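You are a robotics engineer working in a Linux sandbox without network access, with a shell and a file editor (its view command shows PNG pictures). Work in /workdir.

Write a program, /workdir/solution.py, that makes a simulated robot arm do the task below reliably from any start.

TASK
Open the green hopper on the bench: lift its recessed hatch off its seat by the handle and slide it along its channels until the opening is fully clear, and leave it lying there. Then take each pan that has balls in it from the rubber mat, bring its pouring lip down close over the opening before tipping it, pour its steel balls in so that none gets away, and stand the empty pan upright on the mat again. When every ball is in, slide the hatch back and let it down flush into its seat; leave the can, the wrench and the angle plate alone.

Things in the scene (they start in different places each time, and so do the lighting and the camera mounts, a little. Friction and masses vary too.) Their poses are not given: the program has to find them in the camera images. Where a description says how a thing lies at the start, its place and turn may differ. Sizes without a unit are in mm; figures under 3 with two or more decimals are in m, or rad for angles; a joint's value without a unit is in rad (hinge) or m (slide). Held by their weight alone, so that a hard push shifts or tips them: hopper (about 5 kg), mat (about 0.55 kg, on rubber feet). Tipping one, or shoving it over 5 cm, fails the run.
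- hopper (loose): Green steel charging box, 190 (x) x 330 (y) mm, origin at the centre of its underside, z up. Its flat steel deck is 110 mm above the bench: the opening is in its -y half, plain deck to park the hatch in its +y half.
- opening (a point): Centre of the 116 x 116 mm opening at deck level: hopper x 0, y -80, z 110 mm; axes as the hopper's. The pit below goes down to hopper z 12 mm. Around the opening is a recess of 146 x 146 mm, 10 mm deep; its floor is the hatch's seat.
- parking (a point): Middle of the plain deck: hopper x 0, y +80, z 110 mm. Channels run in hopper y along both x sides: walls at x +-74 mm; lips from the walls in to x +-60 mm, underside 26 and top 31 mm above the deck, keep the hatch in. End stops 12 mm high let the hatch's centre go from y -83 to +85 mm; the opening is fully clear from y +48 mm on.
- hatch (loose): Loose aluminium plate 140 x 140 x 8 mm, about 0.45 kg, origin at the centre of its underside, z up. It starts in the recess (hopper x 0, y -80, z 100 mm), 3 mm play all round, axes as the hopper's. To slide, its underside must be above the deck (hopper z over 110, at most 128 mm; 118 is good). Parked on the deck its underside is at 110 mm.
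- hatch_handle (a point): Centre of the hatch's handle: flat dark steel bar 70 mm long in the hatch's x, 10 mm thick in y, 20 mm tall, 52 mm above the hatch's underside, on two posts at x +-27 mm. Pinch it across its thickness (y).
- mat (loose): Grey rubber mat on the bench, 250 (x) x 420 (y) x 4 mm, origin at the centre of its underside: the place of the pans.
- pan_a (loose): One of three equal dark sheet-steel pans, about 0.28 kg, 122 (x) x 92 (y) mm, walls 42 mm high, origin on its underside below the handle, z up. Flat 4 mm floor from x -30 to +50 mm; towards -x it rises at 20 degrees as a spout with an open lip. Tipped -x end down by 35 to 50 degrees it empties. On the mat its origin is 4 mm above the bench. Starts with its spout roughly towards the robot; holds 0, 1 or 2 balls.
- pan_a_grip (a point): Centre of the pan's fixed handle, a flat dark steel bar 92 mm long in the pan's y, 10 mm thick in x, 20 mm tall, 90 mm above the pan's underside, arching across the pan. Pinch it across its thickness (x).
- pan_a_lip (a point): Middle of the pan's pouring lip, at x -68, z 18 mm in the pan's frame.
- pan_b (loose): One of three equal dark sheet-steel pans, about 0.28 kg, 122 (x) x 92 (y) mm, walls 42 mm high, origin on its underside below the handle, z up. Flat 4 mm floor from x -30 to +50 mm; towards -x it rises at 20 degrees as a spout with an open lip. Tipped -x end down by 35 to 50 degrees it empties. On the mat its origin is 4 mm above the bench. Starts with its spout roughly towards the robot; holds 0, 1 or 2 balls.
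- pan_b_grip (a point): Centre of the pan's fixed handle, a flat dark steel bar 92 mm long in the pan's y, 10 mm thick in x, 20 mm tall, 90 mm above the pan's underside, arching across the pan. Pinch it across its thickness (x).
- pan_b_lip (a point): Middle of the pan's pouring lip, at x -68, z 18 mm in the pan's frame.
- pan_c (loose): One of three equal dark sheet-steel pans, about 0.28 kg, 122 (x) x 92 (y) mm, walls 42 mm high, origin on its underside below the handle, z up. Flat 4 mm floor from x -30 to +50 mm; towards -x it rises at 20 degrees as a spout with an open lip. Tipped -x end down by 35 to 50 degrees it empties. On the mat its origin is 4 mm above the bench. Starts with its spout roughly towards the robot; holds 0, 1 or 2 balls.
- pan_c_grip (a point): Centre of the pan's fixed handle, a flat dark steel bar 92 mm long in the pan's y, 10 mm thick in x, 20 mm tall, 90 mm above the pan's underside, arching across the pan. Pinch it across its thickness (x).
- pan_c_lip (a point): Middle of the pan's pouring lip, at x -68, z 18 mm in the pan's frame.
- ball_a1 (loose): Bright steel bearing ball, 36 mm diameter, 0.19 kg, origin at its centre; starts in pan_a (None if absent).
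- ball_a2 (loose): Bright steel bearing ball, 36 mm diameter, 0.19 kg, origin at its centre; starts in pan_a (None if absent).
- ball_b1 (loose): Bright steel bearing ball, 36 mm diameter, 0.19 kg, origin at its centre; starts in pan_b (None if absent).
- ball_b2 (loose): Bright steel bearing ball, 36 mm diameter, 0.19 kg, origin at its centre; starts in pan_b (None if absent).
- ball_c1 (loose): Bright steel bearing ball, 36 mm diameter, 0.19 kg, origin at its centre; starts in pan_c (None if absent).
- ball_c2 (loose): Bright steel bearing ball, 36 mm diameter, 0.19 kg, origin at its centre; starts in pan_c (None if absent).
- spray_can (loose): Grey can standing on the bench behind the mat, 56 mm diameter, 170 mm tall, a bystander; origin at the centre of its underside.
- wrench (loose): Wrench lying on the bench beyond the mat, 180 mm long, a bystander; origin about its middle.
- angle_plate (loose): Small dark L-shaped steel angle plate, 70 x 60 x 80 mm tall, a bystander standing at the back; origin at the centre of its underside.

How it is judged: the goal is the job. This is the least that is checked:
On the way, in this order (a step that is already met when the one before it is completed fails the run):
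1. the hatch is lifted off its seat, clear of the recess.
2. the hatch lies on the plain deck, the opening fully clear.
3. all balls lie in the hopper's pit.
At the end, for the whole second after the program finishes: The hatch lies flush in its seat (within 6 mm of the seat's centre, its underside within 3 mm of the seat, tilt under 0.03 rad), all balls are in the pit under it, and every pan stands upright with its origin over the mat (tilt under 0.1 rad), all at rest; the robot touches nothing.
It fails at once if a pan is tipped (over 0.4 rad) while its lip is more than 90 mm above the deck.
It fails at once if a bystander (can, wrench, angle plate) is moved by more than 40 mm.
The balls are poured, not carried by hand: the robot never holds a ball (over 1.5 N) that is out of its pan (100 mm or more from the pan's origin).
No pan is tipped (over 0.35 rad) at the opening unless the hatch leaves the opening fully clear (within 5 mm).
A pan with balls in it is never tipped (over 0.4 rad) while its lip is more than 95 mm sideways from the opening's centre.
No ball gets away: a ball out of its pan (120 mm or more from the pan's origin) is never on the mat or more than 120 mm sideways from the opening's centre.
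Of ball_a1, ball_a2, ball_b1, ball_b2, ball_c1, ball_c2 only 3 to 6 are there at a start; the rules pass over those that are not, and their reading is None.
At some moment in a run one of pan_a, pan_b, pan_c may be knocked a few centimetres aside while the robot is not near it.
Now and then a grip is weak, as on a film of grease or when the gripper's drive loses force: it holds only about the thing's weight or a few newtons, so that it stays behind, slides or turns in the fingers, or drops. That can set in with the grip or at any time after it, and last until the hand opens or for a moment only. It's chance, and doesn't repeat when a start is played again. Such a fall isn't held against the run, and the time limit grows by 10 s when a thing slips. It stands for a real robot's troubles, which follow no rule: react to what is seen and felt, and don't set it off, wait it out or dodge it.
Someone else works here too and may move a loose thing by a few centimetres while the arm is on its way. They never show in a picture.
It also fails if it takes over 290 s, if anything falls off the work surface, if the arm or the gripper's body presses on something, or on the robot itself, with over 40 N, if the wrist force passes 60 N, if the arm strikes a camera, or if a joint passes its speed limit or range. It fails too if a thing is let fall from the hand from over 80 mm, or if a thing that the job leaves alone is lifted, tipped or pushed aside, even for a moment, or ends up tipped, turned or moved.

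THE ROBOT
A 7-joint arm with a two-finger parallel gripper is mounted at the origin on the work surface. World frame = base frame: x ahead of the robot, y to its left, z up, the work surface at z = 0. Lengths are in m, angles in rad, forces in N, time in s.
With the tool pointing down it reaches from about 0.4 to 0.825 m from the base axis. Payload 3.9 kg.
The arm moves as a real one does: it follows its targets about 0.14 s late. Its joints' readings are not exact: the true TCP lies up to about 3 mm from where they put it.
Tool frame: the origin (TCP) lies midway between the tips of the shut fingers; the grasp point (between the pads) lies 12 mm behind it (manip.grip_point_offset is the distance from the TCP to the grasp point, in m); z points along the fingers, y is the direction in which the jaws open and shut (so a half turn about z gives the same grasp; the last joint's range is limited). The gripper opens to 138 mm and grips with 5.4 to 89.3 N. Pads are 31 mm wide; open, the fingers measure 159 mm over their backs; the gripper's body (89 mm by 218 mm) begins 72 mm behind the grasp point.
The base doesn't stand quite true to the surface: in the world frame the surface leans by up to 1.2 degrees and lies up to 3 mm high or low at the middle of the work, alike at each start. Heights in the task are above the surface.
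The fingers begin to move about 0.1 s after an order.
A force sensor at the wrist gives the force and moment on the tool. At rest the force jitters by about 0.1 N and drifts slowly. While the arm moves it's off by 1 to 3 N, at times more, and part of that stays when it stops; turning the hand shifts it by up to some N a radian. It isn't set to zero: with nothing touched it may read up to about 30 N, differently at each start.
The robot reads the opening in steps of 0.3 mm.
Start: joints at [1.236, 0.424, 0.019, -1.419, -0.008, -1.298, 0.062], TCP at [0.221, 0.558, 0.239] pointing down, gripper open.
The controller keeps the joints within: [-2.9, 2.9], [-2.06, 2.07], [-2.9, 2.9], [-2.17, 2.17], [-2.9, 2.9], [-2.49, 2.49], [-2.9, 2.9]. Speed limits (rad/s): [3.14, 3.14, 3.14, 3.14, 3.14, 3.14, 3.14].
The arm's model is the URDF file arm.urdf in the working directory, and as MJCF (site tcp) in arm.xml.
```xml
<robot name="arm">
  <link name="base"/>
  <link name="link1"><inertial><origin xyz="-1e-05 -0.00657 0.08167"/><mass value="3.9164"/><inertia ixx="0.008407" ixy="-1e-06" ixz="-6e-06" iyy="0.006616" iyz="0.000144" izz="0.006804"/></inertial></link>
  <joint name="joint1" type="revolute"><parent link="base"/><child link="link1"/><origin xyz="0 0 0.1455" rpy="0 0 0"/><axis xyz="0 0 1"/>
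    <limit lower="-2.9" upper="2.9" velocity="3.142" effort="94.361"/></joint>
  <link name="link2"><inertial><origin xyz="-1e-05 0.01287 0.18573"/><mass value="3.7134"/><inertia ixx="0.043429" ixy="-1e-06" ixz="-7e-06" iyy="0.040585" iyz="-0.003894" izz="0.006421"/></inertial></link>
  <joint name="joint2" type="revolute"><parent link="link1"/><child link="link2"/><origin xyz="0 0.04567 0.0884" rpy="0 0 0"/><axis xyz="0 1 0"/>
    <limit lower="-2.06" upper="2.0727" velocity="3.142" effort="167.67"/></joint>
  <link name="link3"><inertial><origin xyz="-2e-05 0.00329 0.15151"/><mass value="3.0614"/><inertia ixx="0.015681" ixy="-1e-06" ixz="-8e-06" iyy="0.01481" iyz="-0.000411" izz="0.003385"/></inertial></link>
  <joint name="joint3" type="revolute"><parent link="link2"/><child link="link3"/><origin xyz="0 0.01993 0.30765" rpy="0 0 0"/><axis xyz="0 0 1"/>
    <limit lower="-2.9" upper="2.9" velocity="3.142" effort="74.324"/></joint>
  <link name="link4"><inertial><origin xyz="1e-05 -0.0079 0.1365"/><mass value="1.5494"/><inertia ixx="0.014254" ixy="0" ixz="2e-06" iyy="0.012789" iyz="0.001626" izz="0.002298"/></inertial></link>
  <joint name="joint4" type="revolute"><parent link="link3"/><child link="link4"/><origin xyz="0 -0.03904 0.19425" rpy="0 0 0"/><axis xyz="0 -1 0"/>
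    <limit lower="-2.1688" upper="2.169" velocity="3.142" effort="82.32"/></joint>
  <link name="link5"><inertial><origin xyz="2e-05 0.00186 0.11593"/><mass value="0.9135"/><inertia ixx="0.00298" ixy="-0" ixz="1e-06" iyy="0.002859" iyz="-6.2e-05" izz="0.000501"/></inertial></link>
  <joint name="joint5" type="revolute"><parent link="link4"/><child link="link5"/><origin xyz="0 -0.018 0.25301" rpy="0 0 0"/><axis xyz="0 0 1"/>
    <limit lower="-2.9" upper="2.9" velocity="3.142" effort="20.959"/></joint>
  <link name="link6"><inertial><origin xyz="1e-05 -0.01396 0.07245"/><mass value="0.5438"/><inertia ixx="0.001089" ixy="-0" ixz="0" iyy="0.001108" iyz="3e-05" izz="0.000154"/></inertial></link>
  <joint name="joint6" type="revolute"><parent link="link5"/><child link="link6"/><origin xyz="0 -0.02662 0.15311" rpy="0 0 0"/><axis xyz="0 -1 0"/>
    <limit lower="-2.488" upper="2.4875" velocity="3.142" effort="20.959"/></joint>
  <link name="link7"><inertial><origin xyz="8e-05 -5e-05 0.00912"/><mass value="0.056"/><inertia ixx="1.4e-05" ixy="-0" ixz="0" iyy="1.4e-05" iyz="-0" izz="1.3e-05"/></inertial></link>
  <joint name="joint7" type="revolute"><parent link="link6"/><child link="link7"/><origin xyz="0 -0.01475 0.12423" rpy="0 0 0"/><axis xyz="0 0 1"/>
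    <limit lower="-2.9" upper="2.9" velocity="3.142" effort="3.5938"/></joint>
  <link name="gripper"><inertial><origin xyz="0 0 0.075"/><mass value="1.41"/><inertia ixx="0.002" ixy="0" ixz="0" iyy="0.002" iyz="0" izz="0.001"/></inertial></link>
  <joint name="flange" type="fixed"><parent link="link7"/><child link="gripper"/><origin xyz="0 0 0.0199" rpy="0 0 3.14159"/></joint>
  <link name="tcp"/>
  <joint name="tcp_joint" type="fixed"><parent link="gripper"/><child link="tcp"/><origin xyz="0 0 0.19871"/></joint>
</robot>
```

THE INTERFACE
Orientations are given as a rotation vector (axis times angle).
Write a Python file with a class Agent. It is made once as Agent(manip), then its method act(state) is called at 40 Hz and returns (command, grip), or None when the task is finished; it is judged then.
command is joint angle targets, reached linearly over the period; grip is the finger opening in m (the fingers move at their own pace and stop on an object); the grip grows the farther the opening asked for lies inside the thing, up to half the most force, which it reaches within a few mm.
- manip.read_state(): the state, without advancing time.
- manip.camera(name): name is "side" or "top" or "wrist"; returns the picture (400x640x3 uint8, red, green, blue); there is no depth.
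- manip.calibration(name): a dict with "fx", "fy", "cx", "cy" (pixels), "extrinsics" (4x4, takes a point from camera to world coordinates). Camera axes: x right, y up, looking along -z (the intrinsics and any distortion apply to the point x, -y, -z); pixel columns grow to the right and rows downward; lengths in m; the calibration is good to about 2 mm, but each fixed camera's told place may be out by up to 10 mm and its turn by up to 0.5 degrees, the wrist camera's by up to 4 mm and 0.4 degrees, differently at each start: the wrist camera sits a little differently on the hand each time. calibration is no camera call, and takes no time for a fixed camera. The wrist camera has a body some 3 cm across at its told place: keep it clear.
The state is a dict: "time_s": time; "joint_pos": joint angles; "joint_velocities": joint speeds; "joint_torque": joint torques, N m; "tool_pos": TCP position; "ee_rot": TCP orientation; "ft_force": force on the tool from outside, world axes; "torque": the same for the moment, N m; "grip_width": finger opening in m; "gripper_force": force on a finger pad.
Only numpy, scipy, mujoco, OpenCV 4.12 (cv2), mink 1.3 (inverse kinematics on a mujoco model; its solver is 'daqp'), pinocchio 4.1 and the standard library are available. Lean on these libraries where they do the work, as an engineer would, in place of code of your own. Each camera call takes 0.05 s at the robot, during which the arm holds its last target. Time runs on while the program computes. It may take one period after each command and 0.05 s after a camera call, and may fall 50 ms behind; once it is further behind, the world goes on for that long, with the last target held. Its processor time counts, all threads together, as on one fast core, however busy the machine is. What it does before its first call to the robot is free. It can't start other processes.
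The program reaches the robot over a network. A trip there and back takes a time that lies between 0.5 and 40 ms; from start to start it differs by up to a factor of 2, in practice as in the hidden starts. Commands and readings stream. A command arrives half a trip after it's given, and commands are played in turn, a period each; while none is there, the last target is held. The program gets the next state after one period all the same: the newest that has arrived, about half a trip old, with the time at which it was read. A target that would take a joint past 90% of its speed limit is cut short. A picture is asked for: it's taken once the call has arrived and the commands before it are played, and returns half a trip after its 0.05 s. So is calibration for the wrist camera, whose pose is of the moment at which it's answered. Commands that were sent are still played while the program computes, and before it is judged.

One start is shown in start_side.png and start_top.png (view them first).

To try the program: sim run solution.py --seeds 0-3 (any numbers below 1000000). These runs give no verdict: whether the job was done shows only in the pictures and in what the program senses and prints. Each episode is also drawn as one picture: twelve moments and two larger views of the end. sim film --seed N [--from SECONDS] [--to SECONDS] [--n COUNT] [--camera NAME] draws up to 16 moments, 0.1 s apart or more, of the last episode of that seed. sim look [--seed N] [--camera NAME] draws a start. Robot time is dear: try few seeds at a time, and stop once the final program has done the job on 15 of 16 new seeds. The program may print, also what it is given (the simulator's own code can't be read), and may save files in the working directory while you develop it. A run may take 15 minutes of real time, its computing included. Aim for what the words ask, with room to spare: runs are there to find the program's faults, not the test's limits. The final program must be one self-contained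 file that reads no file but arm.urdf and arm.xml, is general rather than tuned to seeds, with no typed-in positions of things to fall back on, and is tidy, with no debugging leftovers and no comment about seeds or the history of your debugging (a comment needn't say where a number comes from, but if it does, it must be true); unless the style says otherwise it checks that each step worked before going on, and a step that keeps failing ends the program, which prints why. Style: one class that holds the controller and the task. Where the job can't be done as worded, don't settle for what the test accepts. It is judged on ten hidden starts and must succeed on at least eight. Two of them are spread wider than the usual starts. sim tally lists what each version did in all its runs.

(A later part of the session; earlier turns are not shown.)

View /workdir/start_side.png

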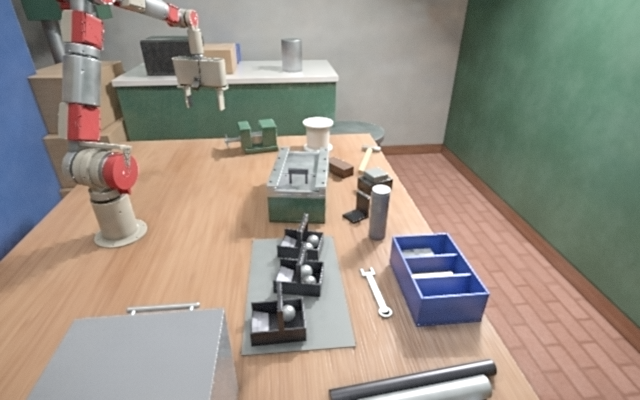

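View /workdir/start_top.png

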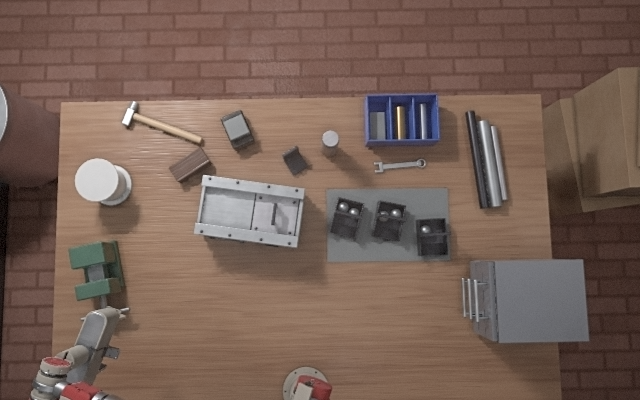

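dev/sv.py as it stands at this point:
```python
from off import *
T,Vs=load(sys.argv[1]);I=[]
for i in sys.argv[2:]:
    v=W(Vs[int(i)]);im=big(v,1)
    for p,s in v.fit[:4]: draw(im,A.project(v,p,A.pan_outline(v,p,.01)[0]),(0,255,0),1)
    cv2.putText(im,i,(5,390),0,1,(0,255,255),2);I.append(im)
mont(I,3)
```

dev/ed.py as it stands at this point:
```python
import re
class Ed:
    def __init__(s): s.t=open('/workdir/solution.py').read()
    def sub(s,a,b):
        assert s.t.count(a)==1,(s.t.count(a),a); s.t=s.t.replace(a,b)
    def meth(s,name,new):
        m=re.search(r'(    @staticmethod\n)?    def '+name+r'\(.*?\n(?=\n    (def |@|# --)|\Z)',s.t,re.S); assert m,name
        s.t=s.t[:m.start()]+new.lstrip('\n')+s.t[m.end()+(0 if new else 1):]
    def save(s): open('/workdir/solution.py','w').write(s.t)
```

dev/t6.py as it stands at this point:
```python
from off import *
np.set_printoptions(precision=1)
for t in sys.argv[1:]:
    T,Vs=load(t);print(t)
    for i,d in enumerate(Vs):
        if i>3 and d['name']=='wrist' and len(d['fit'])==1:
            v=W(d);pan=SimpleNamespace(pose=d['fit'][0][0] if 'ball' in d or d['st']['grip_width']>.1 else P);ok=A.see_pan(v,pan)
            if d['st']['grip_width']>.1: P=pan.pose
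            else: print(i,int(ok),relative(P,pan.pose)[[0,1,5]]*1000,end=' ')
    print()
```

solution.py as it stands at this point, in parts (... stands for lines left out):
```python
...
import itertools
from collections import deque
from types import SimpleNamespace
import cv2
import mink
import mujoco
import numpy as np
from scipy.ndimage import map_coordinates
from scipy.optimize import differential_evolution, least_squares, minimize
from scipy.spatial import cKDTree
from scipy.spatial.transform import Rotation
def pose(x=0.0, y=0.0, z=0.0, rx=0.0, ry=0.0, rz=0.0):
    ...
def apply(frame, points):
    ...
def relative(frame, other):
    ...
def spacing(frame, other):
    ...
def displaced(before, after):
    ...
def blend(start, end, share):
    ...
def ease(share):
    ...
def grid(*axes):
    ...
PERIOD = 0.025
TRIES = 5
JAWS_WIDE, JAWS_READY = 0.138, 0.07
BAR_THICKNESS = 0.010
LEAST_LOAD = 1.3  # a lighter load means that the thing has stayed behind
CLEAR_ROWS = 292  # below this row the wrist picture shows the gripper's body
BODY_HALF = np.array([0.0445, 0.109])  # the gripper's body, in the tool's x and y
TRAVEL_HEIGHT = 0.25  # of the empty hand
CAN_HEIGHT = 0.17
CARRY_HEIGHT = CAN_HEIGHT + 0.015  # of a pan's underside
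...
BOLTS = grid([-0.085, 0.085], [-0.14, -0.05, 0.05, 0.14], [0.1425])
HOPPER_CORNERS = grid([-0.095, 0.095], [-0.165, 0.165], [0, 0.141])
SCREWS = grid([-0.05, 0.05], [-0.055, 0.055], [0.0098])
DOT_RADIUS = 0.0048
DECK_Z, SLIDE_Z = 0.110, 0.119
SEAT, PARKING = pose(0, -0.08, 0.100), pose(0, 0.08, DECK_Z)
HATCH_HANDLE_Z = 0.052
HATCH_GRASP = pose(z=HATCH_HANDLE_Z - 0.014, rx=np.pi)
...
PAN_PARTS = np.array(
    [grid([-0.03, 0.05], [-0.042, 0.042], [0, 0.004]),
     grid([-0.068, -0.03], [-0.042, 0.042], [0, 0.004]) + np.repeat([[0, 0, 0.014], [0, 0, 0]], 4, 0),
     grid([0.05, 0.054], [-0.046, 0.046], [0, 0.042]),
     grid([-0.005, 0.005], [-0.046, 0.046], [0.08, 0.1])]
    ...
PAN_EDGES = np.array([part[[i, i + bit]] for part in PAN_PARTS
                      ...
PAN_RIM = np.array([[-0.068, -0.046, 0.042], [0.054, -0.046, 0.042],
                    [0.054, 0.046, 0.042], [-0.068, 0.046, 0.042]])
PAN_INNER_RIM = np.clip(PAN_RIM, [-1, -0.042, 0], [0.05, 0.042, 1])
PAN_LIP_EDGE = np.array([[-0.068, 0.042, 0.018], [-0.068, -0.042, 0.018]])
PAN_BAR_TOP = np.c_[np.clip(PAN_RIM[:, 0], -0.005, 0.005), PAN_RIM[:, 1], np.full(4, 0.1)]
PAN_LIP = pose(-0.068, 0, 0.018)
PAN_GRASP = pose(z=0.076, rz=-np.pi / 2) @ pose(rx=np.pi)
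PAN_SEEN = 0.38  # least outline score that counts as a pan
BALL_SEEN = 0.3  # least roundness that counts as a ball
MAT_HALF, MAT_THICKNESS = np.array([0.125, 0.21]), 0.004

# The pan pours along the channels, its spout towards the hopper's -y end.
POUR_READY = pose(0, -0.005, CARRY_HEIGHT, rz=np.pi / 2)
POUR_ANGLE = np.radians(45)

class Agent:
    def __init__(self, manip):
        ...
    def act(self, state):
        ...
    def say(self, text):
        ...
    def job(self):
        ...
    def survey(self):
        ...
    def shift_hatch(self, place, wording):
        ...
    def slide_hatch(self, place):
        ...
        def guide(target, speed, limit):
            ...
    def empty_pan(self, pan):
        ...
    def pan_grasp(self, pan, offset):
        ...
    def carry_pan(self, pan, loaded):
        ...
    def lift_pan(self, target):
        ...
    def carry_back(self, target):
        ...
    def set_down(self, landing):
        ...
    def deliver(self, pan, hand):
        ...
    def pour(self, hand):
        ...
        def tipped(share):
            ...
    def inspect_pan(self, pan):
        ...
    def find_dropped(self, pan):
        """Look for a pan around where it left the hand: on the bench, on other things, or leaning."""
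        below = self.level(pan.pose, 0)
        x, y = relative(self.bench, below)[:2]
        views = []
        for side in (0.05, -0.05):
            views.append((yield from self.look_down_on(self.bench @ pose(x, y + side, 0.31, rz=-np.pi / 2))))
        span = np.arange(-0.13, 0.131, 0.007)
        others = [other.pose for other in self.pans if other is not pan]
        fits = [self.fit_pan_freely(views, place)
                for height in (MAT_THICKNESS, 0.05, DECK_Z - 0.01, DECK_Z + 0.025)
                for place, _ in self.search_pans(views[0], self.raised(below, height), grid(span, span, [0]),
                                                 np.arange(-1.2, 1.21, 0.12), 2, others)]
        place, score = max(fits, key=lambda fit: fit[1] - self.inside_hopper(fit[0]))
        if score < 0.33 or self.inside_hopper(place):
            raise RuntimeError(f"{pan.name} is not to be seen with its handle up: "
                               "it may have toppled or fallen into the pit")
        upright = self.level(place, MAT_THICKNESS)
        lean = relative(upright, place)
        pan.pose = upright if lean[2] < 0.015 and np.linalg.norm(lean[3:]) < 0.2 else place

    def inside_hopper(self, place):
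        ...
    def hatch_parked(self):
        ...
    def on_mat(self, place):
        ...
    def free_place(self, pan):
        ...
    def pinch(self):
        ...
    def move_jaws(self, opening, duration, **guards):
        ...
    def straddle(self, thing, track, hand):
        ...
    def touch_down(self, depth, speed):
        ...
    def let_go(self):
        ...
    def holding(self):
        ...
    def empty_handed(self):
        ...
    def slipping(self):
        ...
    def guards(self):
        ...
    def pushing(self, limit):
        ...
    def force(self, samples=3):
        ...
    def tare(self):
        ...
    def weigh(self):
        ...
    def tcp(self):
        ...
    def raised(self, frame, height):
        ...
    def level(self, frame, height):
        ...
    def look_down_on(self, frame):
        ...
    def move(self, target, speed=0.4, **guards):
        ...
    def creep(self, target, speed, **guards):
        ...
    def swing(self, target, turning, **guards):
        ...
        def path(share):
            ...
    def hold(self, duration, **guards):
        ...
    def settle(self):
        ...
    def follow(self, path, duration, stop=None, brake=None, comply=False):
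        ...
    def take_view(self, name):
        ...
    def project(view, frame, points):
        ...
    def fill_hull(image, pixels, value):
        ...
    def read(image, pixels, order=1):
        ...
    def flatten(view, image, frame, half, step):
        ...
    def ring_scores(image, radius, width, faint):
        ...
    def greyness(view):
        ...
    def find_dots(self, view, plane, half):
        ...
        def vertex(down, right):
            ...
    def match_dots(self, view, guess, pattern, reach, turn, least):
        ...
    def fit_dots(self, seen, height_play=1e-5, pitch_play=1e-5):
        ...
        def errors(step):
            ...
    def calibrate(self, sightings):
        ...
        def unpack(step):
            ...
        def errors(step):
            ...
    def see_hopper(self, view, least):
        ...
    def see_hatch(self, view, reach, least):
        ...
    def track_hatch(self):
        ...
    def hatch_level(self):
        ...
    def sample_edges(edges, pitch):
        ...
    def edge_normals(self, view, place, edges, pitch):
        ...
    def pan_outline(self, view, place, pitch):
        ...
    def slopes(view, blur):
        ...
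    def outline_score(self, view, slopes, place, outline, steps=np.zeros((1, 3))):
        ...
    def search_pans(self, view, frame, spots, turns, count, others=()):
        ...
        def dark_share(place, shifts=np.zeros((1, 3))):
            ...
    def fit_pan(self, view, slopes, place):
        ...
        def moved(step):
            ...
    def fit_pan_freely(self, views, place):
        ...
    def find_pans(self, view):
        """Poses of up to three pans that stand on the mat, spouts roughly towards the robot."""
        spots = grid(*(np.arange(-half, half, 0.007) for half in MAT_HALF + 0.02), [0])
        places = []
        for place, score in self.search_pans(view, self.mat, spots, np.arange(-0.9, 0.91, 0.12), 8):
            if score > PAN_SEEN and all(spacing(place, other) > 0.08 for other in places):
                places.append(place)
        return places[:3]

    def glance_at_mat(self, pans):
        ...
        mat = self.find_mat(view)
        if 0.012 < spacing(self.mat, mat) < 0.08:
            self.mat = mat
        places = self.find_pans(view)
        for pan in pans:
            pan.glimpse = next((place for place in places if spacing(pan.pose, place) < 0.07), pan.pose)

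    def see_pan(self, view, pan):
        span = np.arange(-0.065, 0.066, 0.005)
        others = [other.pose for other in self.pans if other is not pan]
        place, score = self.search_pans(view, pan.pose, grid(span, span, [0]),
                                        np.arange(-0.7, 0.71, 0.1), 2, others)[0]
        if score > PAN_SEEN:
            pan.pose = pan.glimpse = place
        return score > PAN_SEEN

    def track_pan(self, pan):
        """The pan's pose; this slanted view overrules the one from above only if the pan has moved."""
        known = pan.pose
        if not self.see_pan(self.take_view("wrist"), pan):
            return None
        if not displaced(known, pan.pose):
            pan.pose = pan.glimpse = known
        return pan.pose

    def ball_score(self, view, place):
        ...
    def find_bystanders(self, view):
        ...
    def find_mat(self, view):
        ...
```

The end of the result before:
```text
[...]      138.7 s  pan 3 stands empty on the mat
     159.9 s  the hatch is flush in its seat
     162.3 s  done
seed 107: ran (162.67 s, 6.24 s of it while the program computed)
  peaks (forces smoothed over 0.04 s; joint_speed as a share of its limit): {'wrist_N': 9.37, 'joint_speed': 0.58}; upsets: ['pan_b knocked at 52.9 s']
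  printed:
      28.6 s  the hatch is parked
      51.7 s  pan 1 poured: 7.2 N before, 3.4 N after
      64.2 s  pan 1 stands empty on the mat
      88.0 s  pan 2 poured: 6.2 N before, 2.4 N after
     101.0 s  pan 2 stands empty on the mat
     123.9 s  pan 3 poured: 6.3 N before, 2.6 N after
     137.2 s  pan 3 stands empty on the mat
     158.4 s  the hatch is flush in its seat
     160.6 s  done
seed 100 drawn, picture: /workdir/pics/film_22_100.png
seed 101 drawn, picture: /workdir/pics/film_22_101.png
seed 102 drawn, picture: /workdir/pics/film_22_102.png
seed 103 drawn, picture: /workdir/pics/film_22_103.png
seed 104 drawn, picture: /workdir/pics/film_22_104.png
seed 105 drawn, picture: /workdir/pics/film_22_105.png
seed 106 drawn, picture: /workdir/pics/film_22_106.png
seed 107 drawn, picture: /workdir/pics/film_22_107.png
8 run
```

```bash
cd /workdir; cat > dev/ends.py <<'E'
import cv2,numpy as np,sys
I=[]
for f in sys.argv[1:]:
    m=cv2.imread(f);im=np.hstack([m[675:975,170:450],cv2.resize(m[830:1030,720:1130],(615,300),interpolation=cv2.INTER_CUBIC)]);cv2.putText(im,f[-7:-4],(290,25),0,.8,(0,255,255),2);I.append(im)
I+=[I[0]*0]*(len(I)%2);cv2.imwrite('dev/m.png',np.vstack([np.hstack(I[i:i+2]) for i in range(0,len(I),2)]))
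E
python3 dev/ends.py pics/film_22_*; sim film --seed 103 --from 135 --to 157 --n 16 --camera wrist
```

View /workdir/dev/m.png

```text
picture: /workdir/pics/part_1_103.png
```

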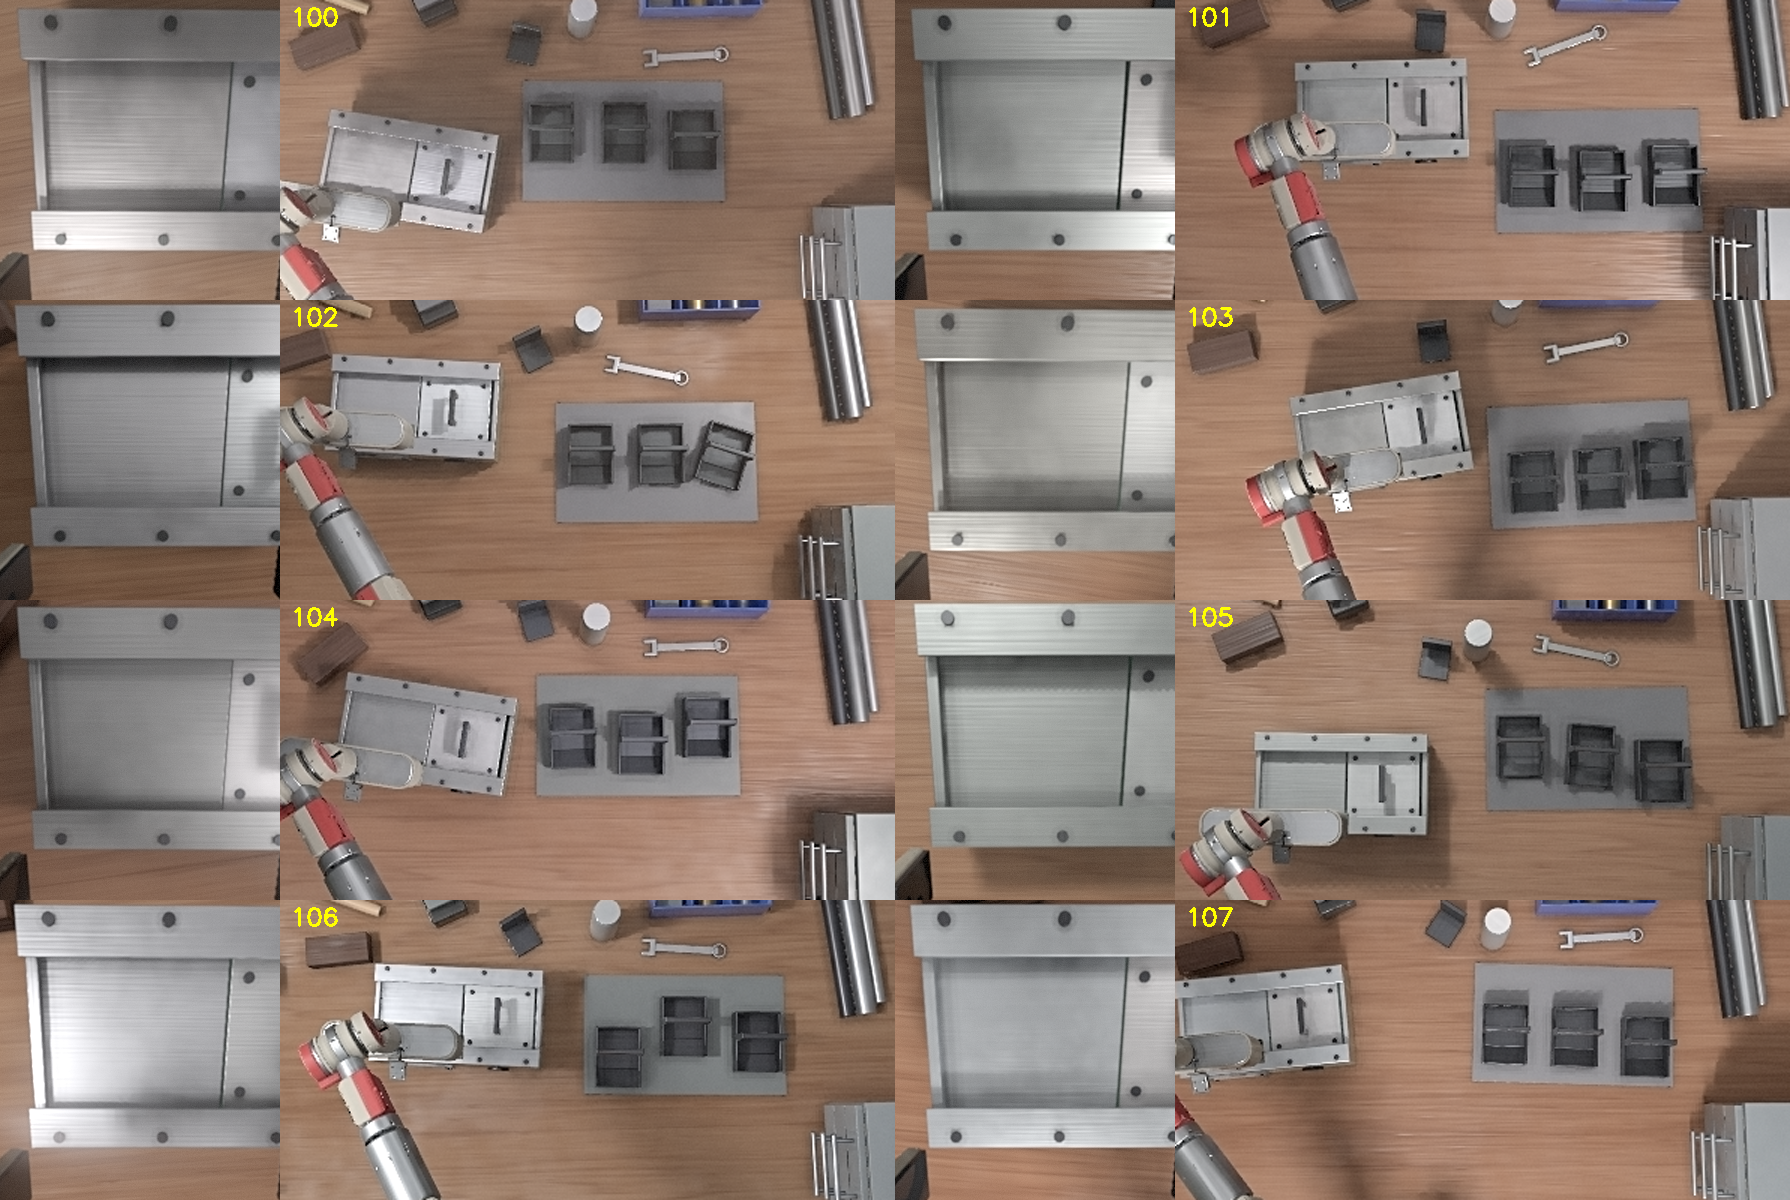

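View /workdir/pics/part_1_103.png

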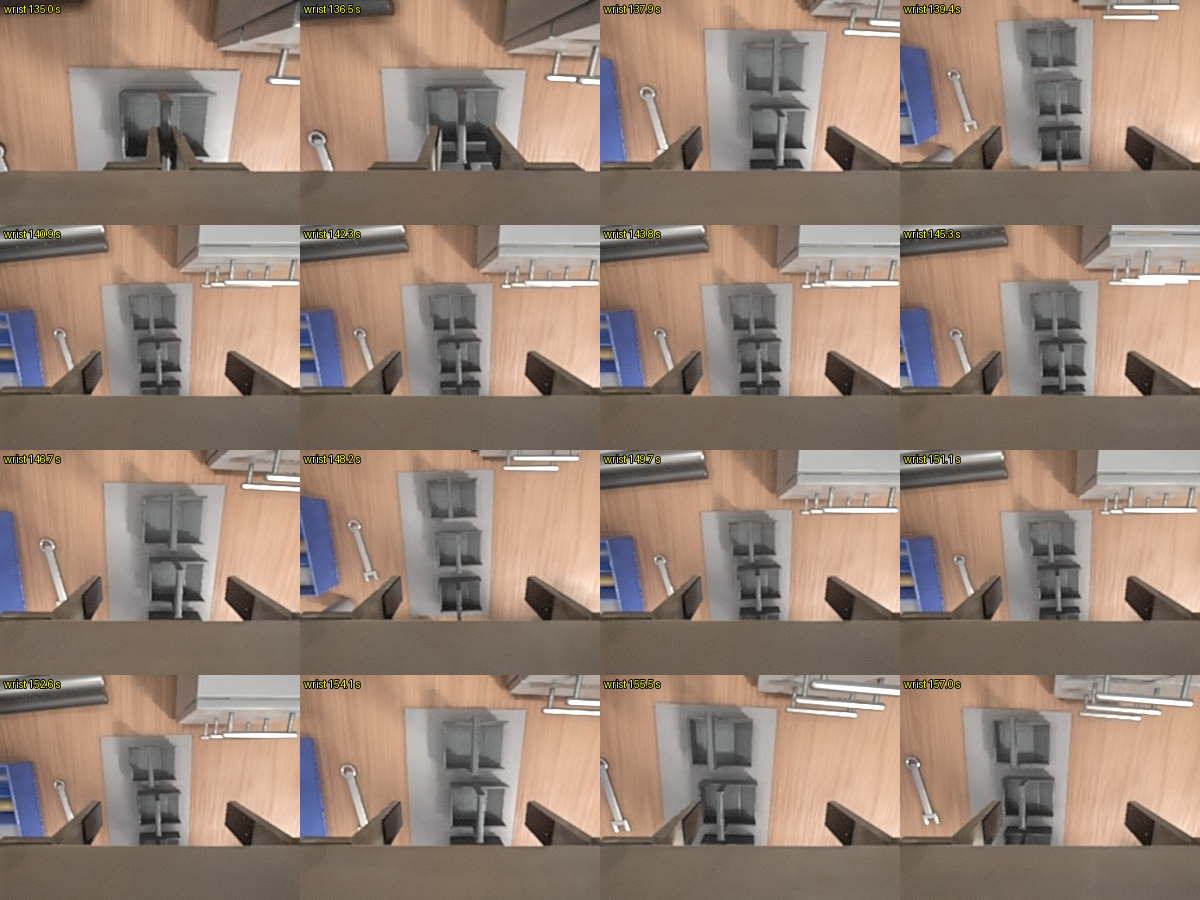

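```bash
cd /workdir; (cat solution.py dev/tail.py; cat <<'E'
def job(s):
    yield from s.survey()
    pan=s.pans[2];P=pan.pose
    for x,y in [(.04,0),(.07,0),(.04,.04),(.04,-.04),(0,0),(-.07,0),(-.07,-.05)]:
        v=yield from s.look_down_on(s.level(P,.204)@pose(x,y,rz=-np.pi/2)); pan.pose=P; s.see_pan(v,pan); s.ball_score(v,s.V[-1]['fit'][0][0])
Agent.job=job
E
) > p2.py; sim run p2.py --seeds 103 | tee dev/o; t=$(awk '/LOG/{print $2}' dev/o); cat dev/log/$t.txt; python3 dev/sv.py $t 4 5 6 7 8 9
```

View /workdir/dev/m.png

```text
seed 103: ran (26.65 s, 1.83 s of it while the program computed)
  peaks (forces smoothed over 0.04 s; joint_speed as a share of its limit): {'wrist_N': 4.3, 'joint_speed': 0.61}; upsets: ['pan_b knocked at 24.1 s']
  printed:
    LOG 0ae1
seed 103 drawn, picture: /workdir/pics/film_23_103.png
1 run
  10.3 v3 cal 0.16 [8, 7, 6, 7] [ 0.  -0.  -6.6 -4.4 -6.1  0. ] [-2.   1.7 -0.4  1.2 -3.4  4. ]
  10.3 v3 pan top [0.65, 0.61, 0.61, 0.45, 0.44, 0.44, 0.44, 0.43] [ -13.2 -133.6    0.    -0.    -0.   -86.4]
  13.7 v4 pan wrist [0.42, 0.33] [-0.4  0.7  0.  -0.   0.  -3.9]
  13.7 v4 ball 0.53
  15.8 v5 pan wrist [0.43, 0.34] [ -0.5   0.4   0.   -0.   -0.  -10.2]
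  15.8 v5 ball 0.56
  17.5 v6 pan wrist [0.44, 0.34] [-1.2  0.4  0.  -0.  -0.  -7.2]
  17.5 v6 ball 0.52
  19.6 v7 pan wrist [0.39, 0.34] [-0.6  0.3  0.  -0.   0.  -2.3]
  19.6 v7 ball 0.52
  21.3 v8 pan wrist [0.44, 0.35] [ -0.4   0.2   0.   -0.   -0.  -16.1]
  21.3 v8 ball 0.56
  23.3 v9 pan wrist [0.55, 0.41] [ -1.1   0.6   0.   -0.   -0.  -16.4]
  23.3 v9 ball 0.42
  25.1 v10 pan wrist [0.53, 0.44] [ -0.9  -1.    0.   -0.   -0.  -13.7]
  25.1 v10 ball 0.32
```

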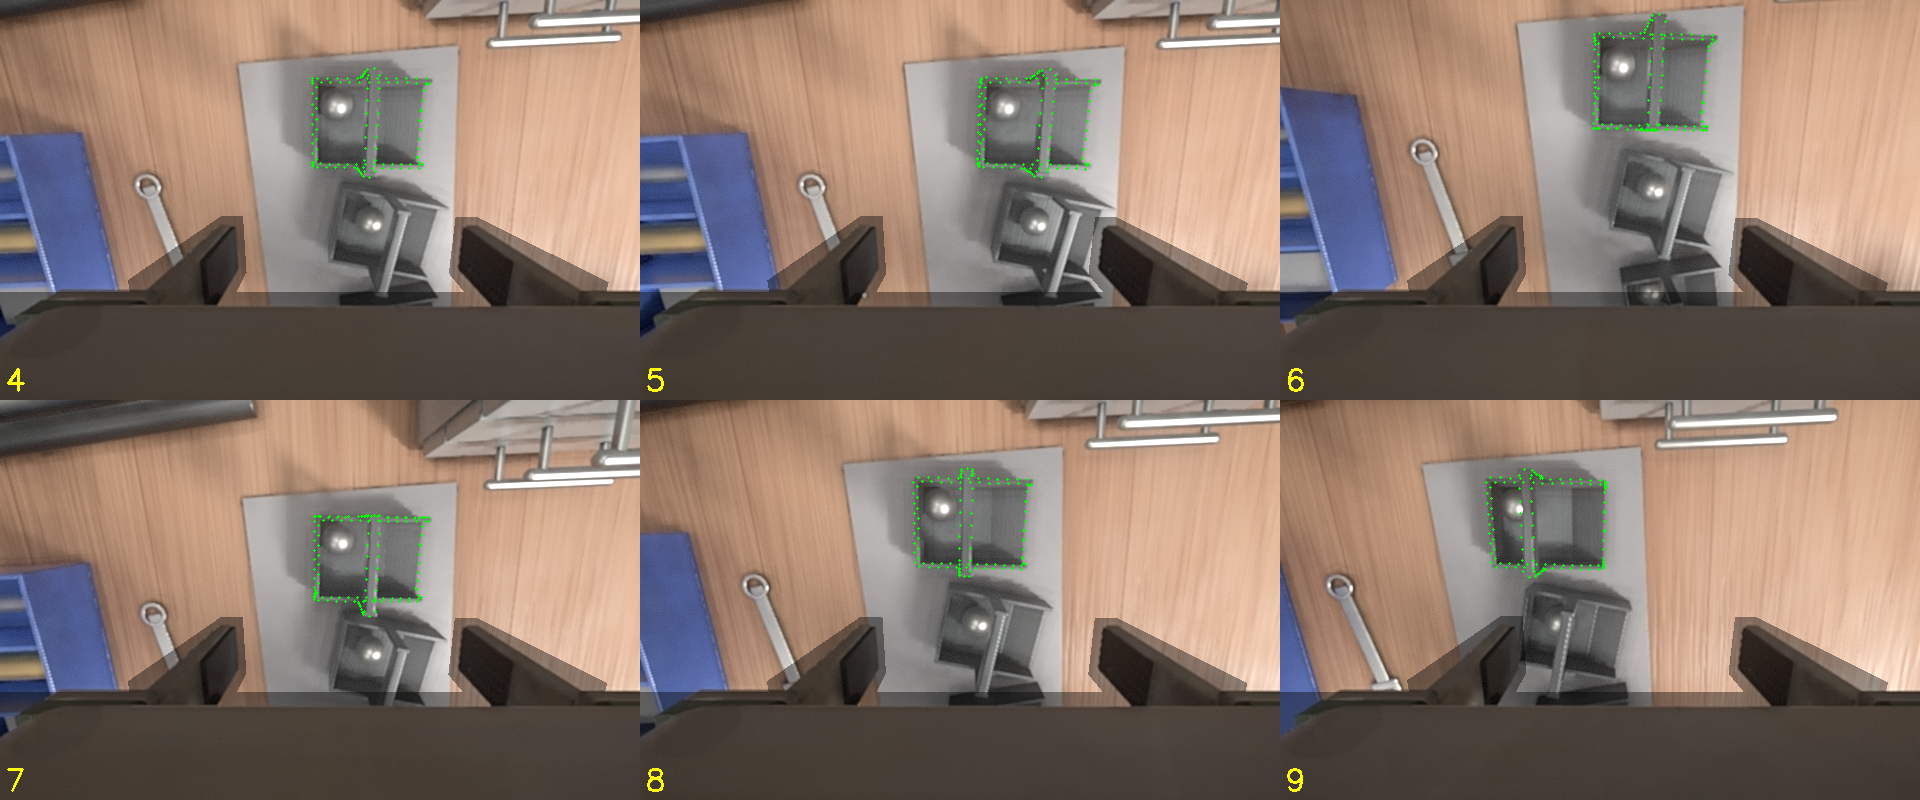

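```bash
cd /workdir; cat > dev/e10.py <<'E'
from ed import Ed
e=Ed()
e.sub('BALL_SEEN =','PAN_CONFIRMED = 0.27  # the same where a pan is expected, since glare can dim its outline\nBALL_SEEN =')
e.meth('see_pan','''
    def see_pan(self, view, pan):
        """Measure a pan within a few centimetres of its last pose; False if it is not there."""
        span = np.arange(-0.065, 0.066, 0.005)
        others = [other.pose for other in self.pans if other is not pan]
        fits = (self.search_pans(view, pan.pose, grid(span, span, [0]), np.arange(-0.7, 0.71, 0.1), 3, others)
                + self.search_pans(view, pan.pose, np.zeros((1, 3)), [0.0], 1))
        place, score = max(fits, key=lambda fit: fit[1])
        if score < (PAN_SEEN if displaced(pan.pose, place) else PAN_CONFIRMED):
            return False
        pan.pose = pan.glimpse = place
        return True
''')
e.sub('if score > PAN_SEEN and all(','if score > PAN_CONFIRMED and all(')
e.sub('if score < 0.33 or self.inside','if score < PAN_CONFIRMED or self.inside')
e.sub('''        below = self.level(pan.pose, 0)
''','''        self.say(f"searching for {pan.name}")
        below = self.level(pan.pose, 0)
''')
e.save()
E
python3 dev/e10.py; python3 dev/t6.py 66a4 a0f8; sim run solution.py --seeds 200-207 | tee dev/o | grep -v drawn;  python3 dev/ends.py $(awk '/drawn/{print $NF}' dev/o)
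```

View /workdir/dev/m.png

```text
66a4
10 1 [ 0.8  1.5 -9. ] 11 1 [ 0.8  1.6 -2.4] 12 1 [ 0.8  1.1 -3.1] 16 1 [  2.2   0.1 -14.9] 17 1 [  1.3   0.1 -25.2] 24 1 [ -0.5  -3.7 -19.3] 25 1 [ -1.9  -4.2 -28.8] 29 1 [-0.5  0.9  3.4] 30 1 [-0.8  1.7  4.3] 31 1 [-1.3  0.5 -6.8] 37 1 [ 1.3  0.7 -1.4] 38 1 [  1.5   1.  -19.1] 39 1 [ 1.7  0.6 -7.6] 
a0f8
12 1 [-0.4  0.6 -1.4] 13 1 [-0.5  0.9  9.9] 21 1 [0.7 1.7 0.2] 22 1 [0.2 2.  1.5] 29 1 [-0.   0.3 -8.2] 30 1 [-0.6 -0.2 -8. ] 
seed 200: ran (163.71 s, 7.41 s of it while the program computed)
  peaks (forces smoothed over 0.04 s; joint_speed as a share of its limit): {'wrist_N': 8.1, 'joint_speed': 0.59}
  printed:
      28.5 s  the hatch is parked
      53.5 s  pan 1 poured: 5.1 N before, 3.0 N after
      65.8 s  pan 1 stands empty on the mat
      88.8 s  pan 2 poured: 4.7 N before, 2.8 N after
     101.3 s  pan 2 stands empty on the mat
     125.8 s  pan 3 poured: 4.3 N before, 2.5 N after
     139.1 s  pan 3 stands empty on the mat
     159.4 s  the hatch is flush in its seat
     161.6 s  done
seed 201: ran (166.17 s, 7.25 s of it while the program computed)
  peaks (forces smoothed over 0.04 s; joint_speed as a share of its limit): {'wrist_N': 10.85, 'joint_speed': 0.58}; upsets: ['pan_b knocked at 11.1 s']
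  printed:
      28.4 s  the hatch is parked
      52.8 s  pan 1 poured: 5.1 N before, 3.2 N after
      65.7 s  pan 1 stands empty on the mat
      89.1 s  pan 2 poured: 6.6 N before, 2.9 N after
     102.9 s  pan 2 stands empty on the mat
     126.4 s  pan 3 poured: 4.9 N before, 3.0 N after
     139.6 s  pan 3 stands empty on the mat
     162.0 s  the hatch is flush in its seat
     164.0 s  done
seed 202: ran (164.08 s, 7.26 s of it while the program computed)
  peaks (forces smoothed over 0.04 s; joint_speed as a share of its limit): {'wrist_N': 8.74, 'joint_speed': 0.59}; upsets: ['pan_a knocked at 34.8 s']
  printed:
      28.2 s  the hatch is parked
      53.9 s  pan 1 poured: 6.5 N before, 2.6 N after
      66.1 s  pan 1 stands empty on the mat
      89.4 s  pan 2 poured: 6.3 N before, 2.4 N after
     102.5 s  pan 2 stands empty on the mat
     125.6 s  pan 3 poured: 6.4 N before, 2.7 N after
     138.4 s  pan 3 stands empty on the mat
     159.5 s  the hatch is flush in its seat
     161.9 s  done
seed 203: ran (165.82 s, 7.02 s of it while the program computed)
  peaks (forces smoothed over 0.04 s; joint_speed as a share of its limit): {'wrist_N': 10.1, 'joint_speed': 0.59}; upsets: ['pan_c knocked at 15.2 s']
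  printed:
      28.6 s  the hatch is parked
      52.2 s  pan 1 poured: 4.4 N before, 2.5 N after
      65.2 s  pan 1 stands empty on the mat
      90.0 s  pan 2 poured: 5.5 N before, 3.7 N after
     103.2 s  pan 2 stands empty on the mat
     127.0 s  pan 3 poured: 4.5 N before, 2.7 N after
     140.2 s  pan 3 stands empty on the mat
     161.2 s  the hatch is flush in its seat
     163.7 s  done
seed 204: ran (162.07 s, 6.96 s of it while the program computed)
  peaks (forces smoothed over 0.04 s; joint_speed as a share of its limit): {'wrist_N': 9.56, 'joint_speed': 0.59}; upsets: ['pan_a knocked at 24.6 s']
  printed:
      28.8 s  the hatch is parked
      52.5 s  pan 1 poured: 6.1 N before, 2.5 N after
      64.8 s  pan 1 stands empty on the mat
      88.1 s  pan 2 poured: 7.4 N before, 3.5 N after
     101.0 s  pan 2 stands empty on the mat
     123.7 s  pan 3 poured: 5.4 N before, 3.6 N after
     136.5 s  pan 3 stands empty on the mat
     157.7 s  the hatch is flush in its seat
     159.9 s  done
seed 205: ran (164.49 s, 7.37 s of it while the program computed)
  peaks (forces smoothed over 0.04 s; joint_speed as a share of its limit): {'wrist_N': 10.37, 'joint_speed': 0.58}; upsets: ['pan_a knocked at 13.9 s']
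  printed:
      28.6 s  the hatch is parked
      52.0 s  pan 1 poured: 5.0 N before, 3.1 N after
      64.9 s  pan 1 stands empty on the mat
      87.8 s  pan 2 poured: 6.1 N before, 2.1 N after
     100.7 s  pan 2 stands empty on the mat
     124.8 s  pan 3 poured: 6.4 N before, 2.5 N after
     137.8 s  pan 3 stands empty on the mat
     159.9 s  the hatch is flush in its seat
     162.2 s  done
seed 206: ran (172.05 s, 9.52 s of it while the program computed)
  peaks (forces smoothed over 0.04 s; joint_speed as a share of its limit): {'wrist_N': 9.19, 'joint_speed': 0.6}; upsets: ['pan_b knocked at 61.8 s']
  printed:
      28.1 s  the hatch is parked
      51.7 s  pan 1 poured: 4.5 N before, 2.9 N after
      61.9 s  searching for pan 1
      72.8 s  pan 1 stands empty on the mat
      96.3 s  pan 2 poured: 6.1 N before, 2.5 N after
     108.8 s  pan 2 stands empty on the mat
     132.1 s  pan 3 poured: 4.5 N before, 2.5 N after
     145.2 s  pan 3 stands empty on the mat
     167.6 s  the hatch is flush in its seat
     169.8 s  done
seed 207: ran (165.6 s, 7.63 s of it while the program computed)
  peaks (forces smoothed over 0.04 s; joint_speed as a share of its limit): {'wrist_N': 9.45, 'joint_speed': 0.61}; upsets: ['pan_b knocked at 62.1 s']
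  printed:
      29.0 s  the hatch is parked
      52.1 s  pan 1 poured: 5.1 N before, 3.0 N after
      66.7 s  pan 1 stands empty on the mat
      89.5 s  pan 2 poured: 5.3 N before, 3.2 N after
     102.9 s  pan 2 stands empty on the mat
     127.0 s  pan 3 poured: 6.9 N before, 3.2 N after
     140.0 s  pan 3 stands empty on the mat
     161.0 s  the hatch is flush in its seat
     163.2 s  done
8 run
```

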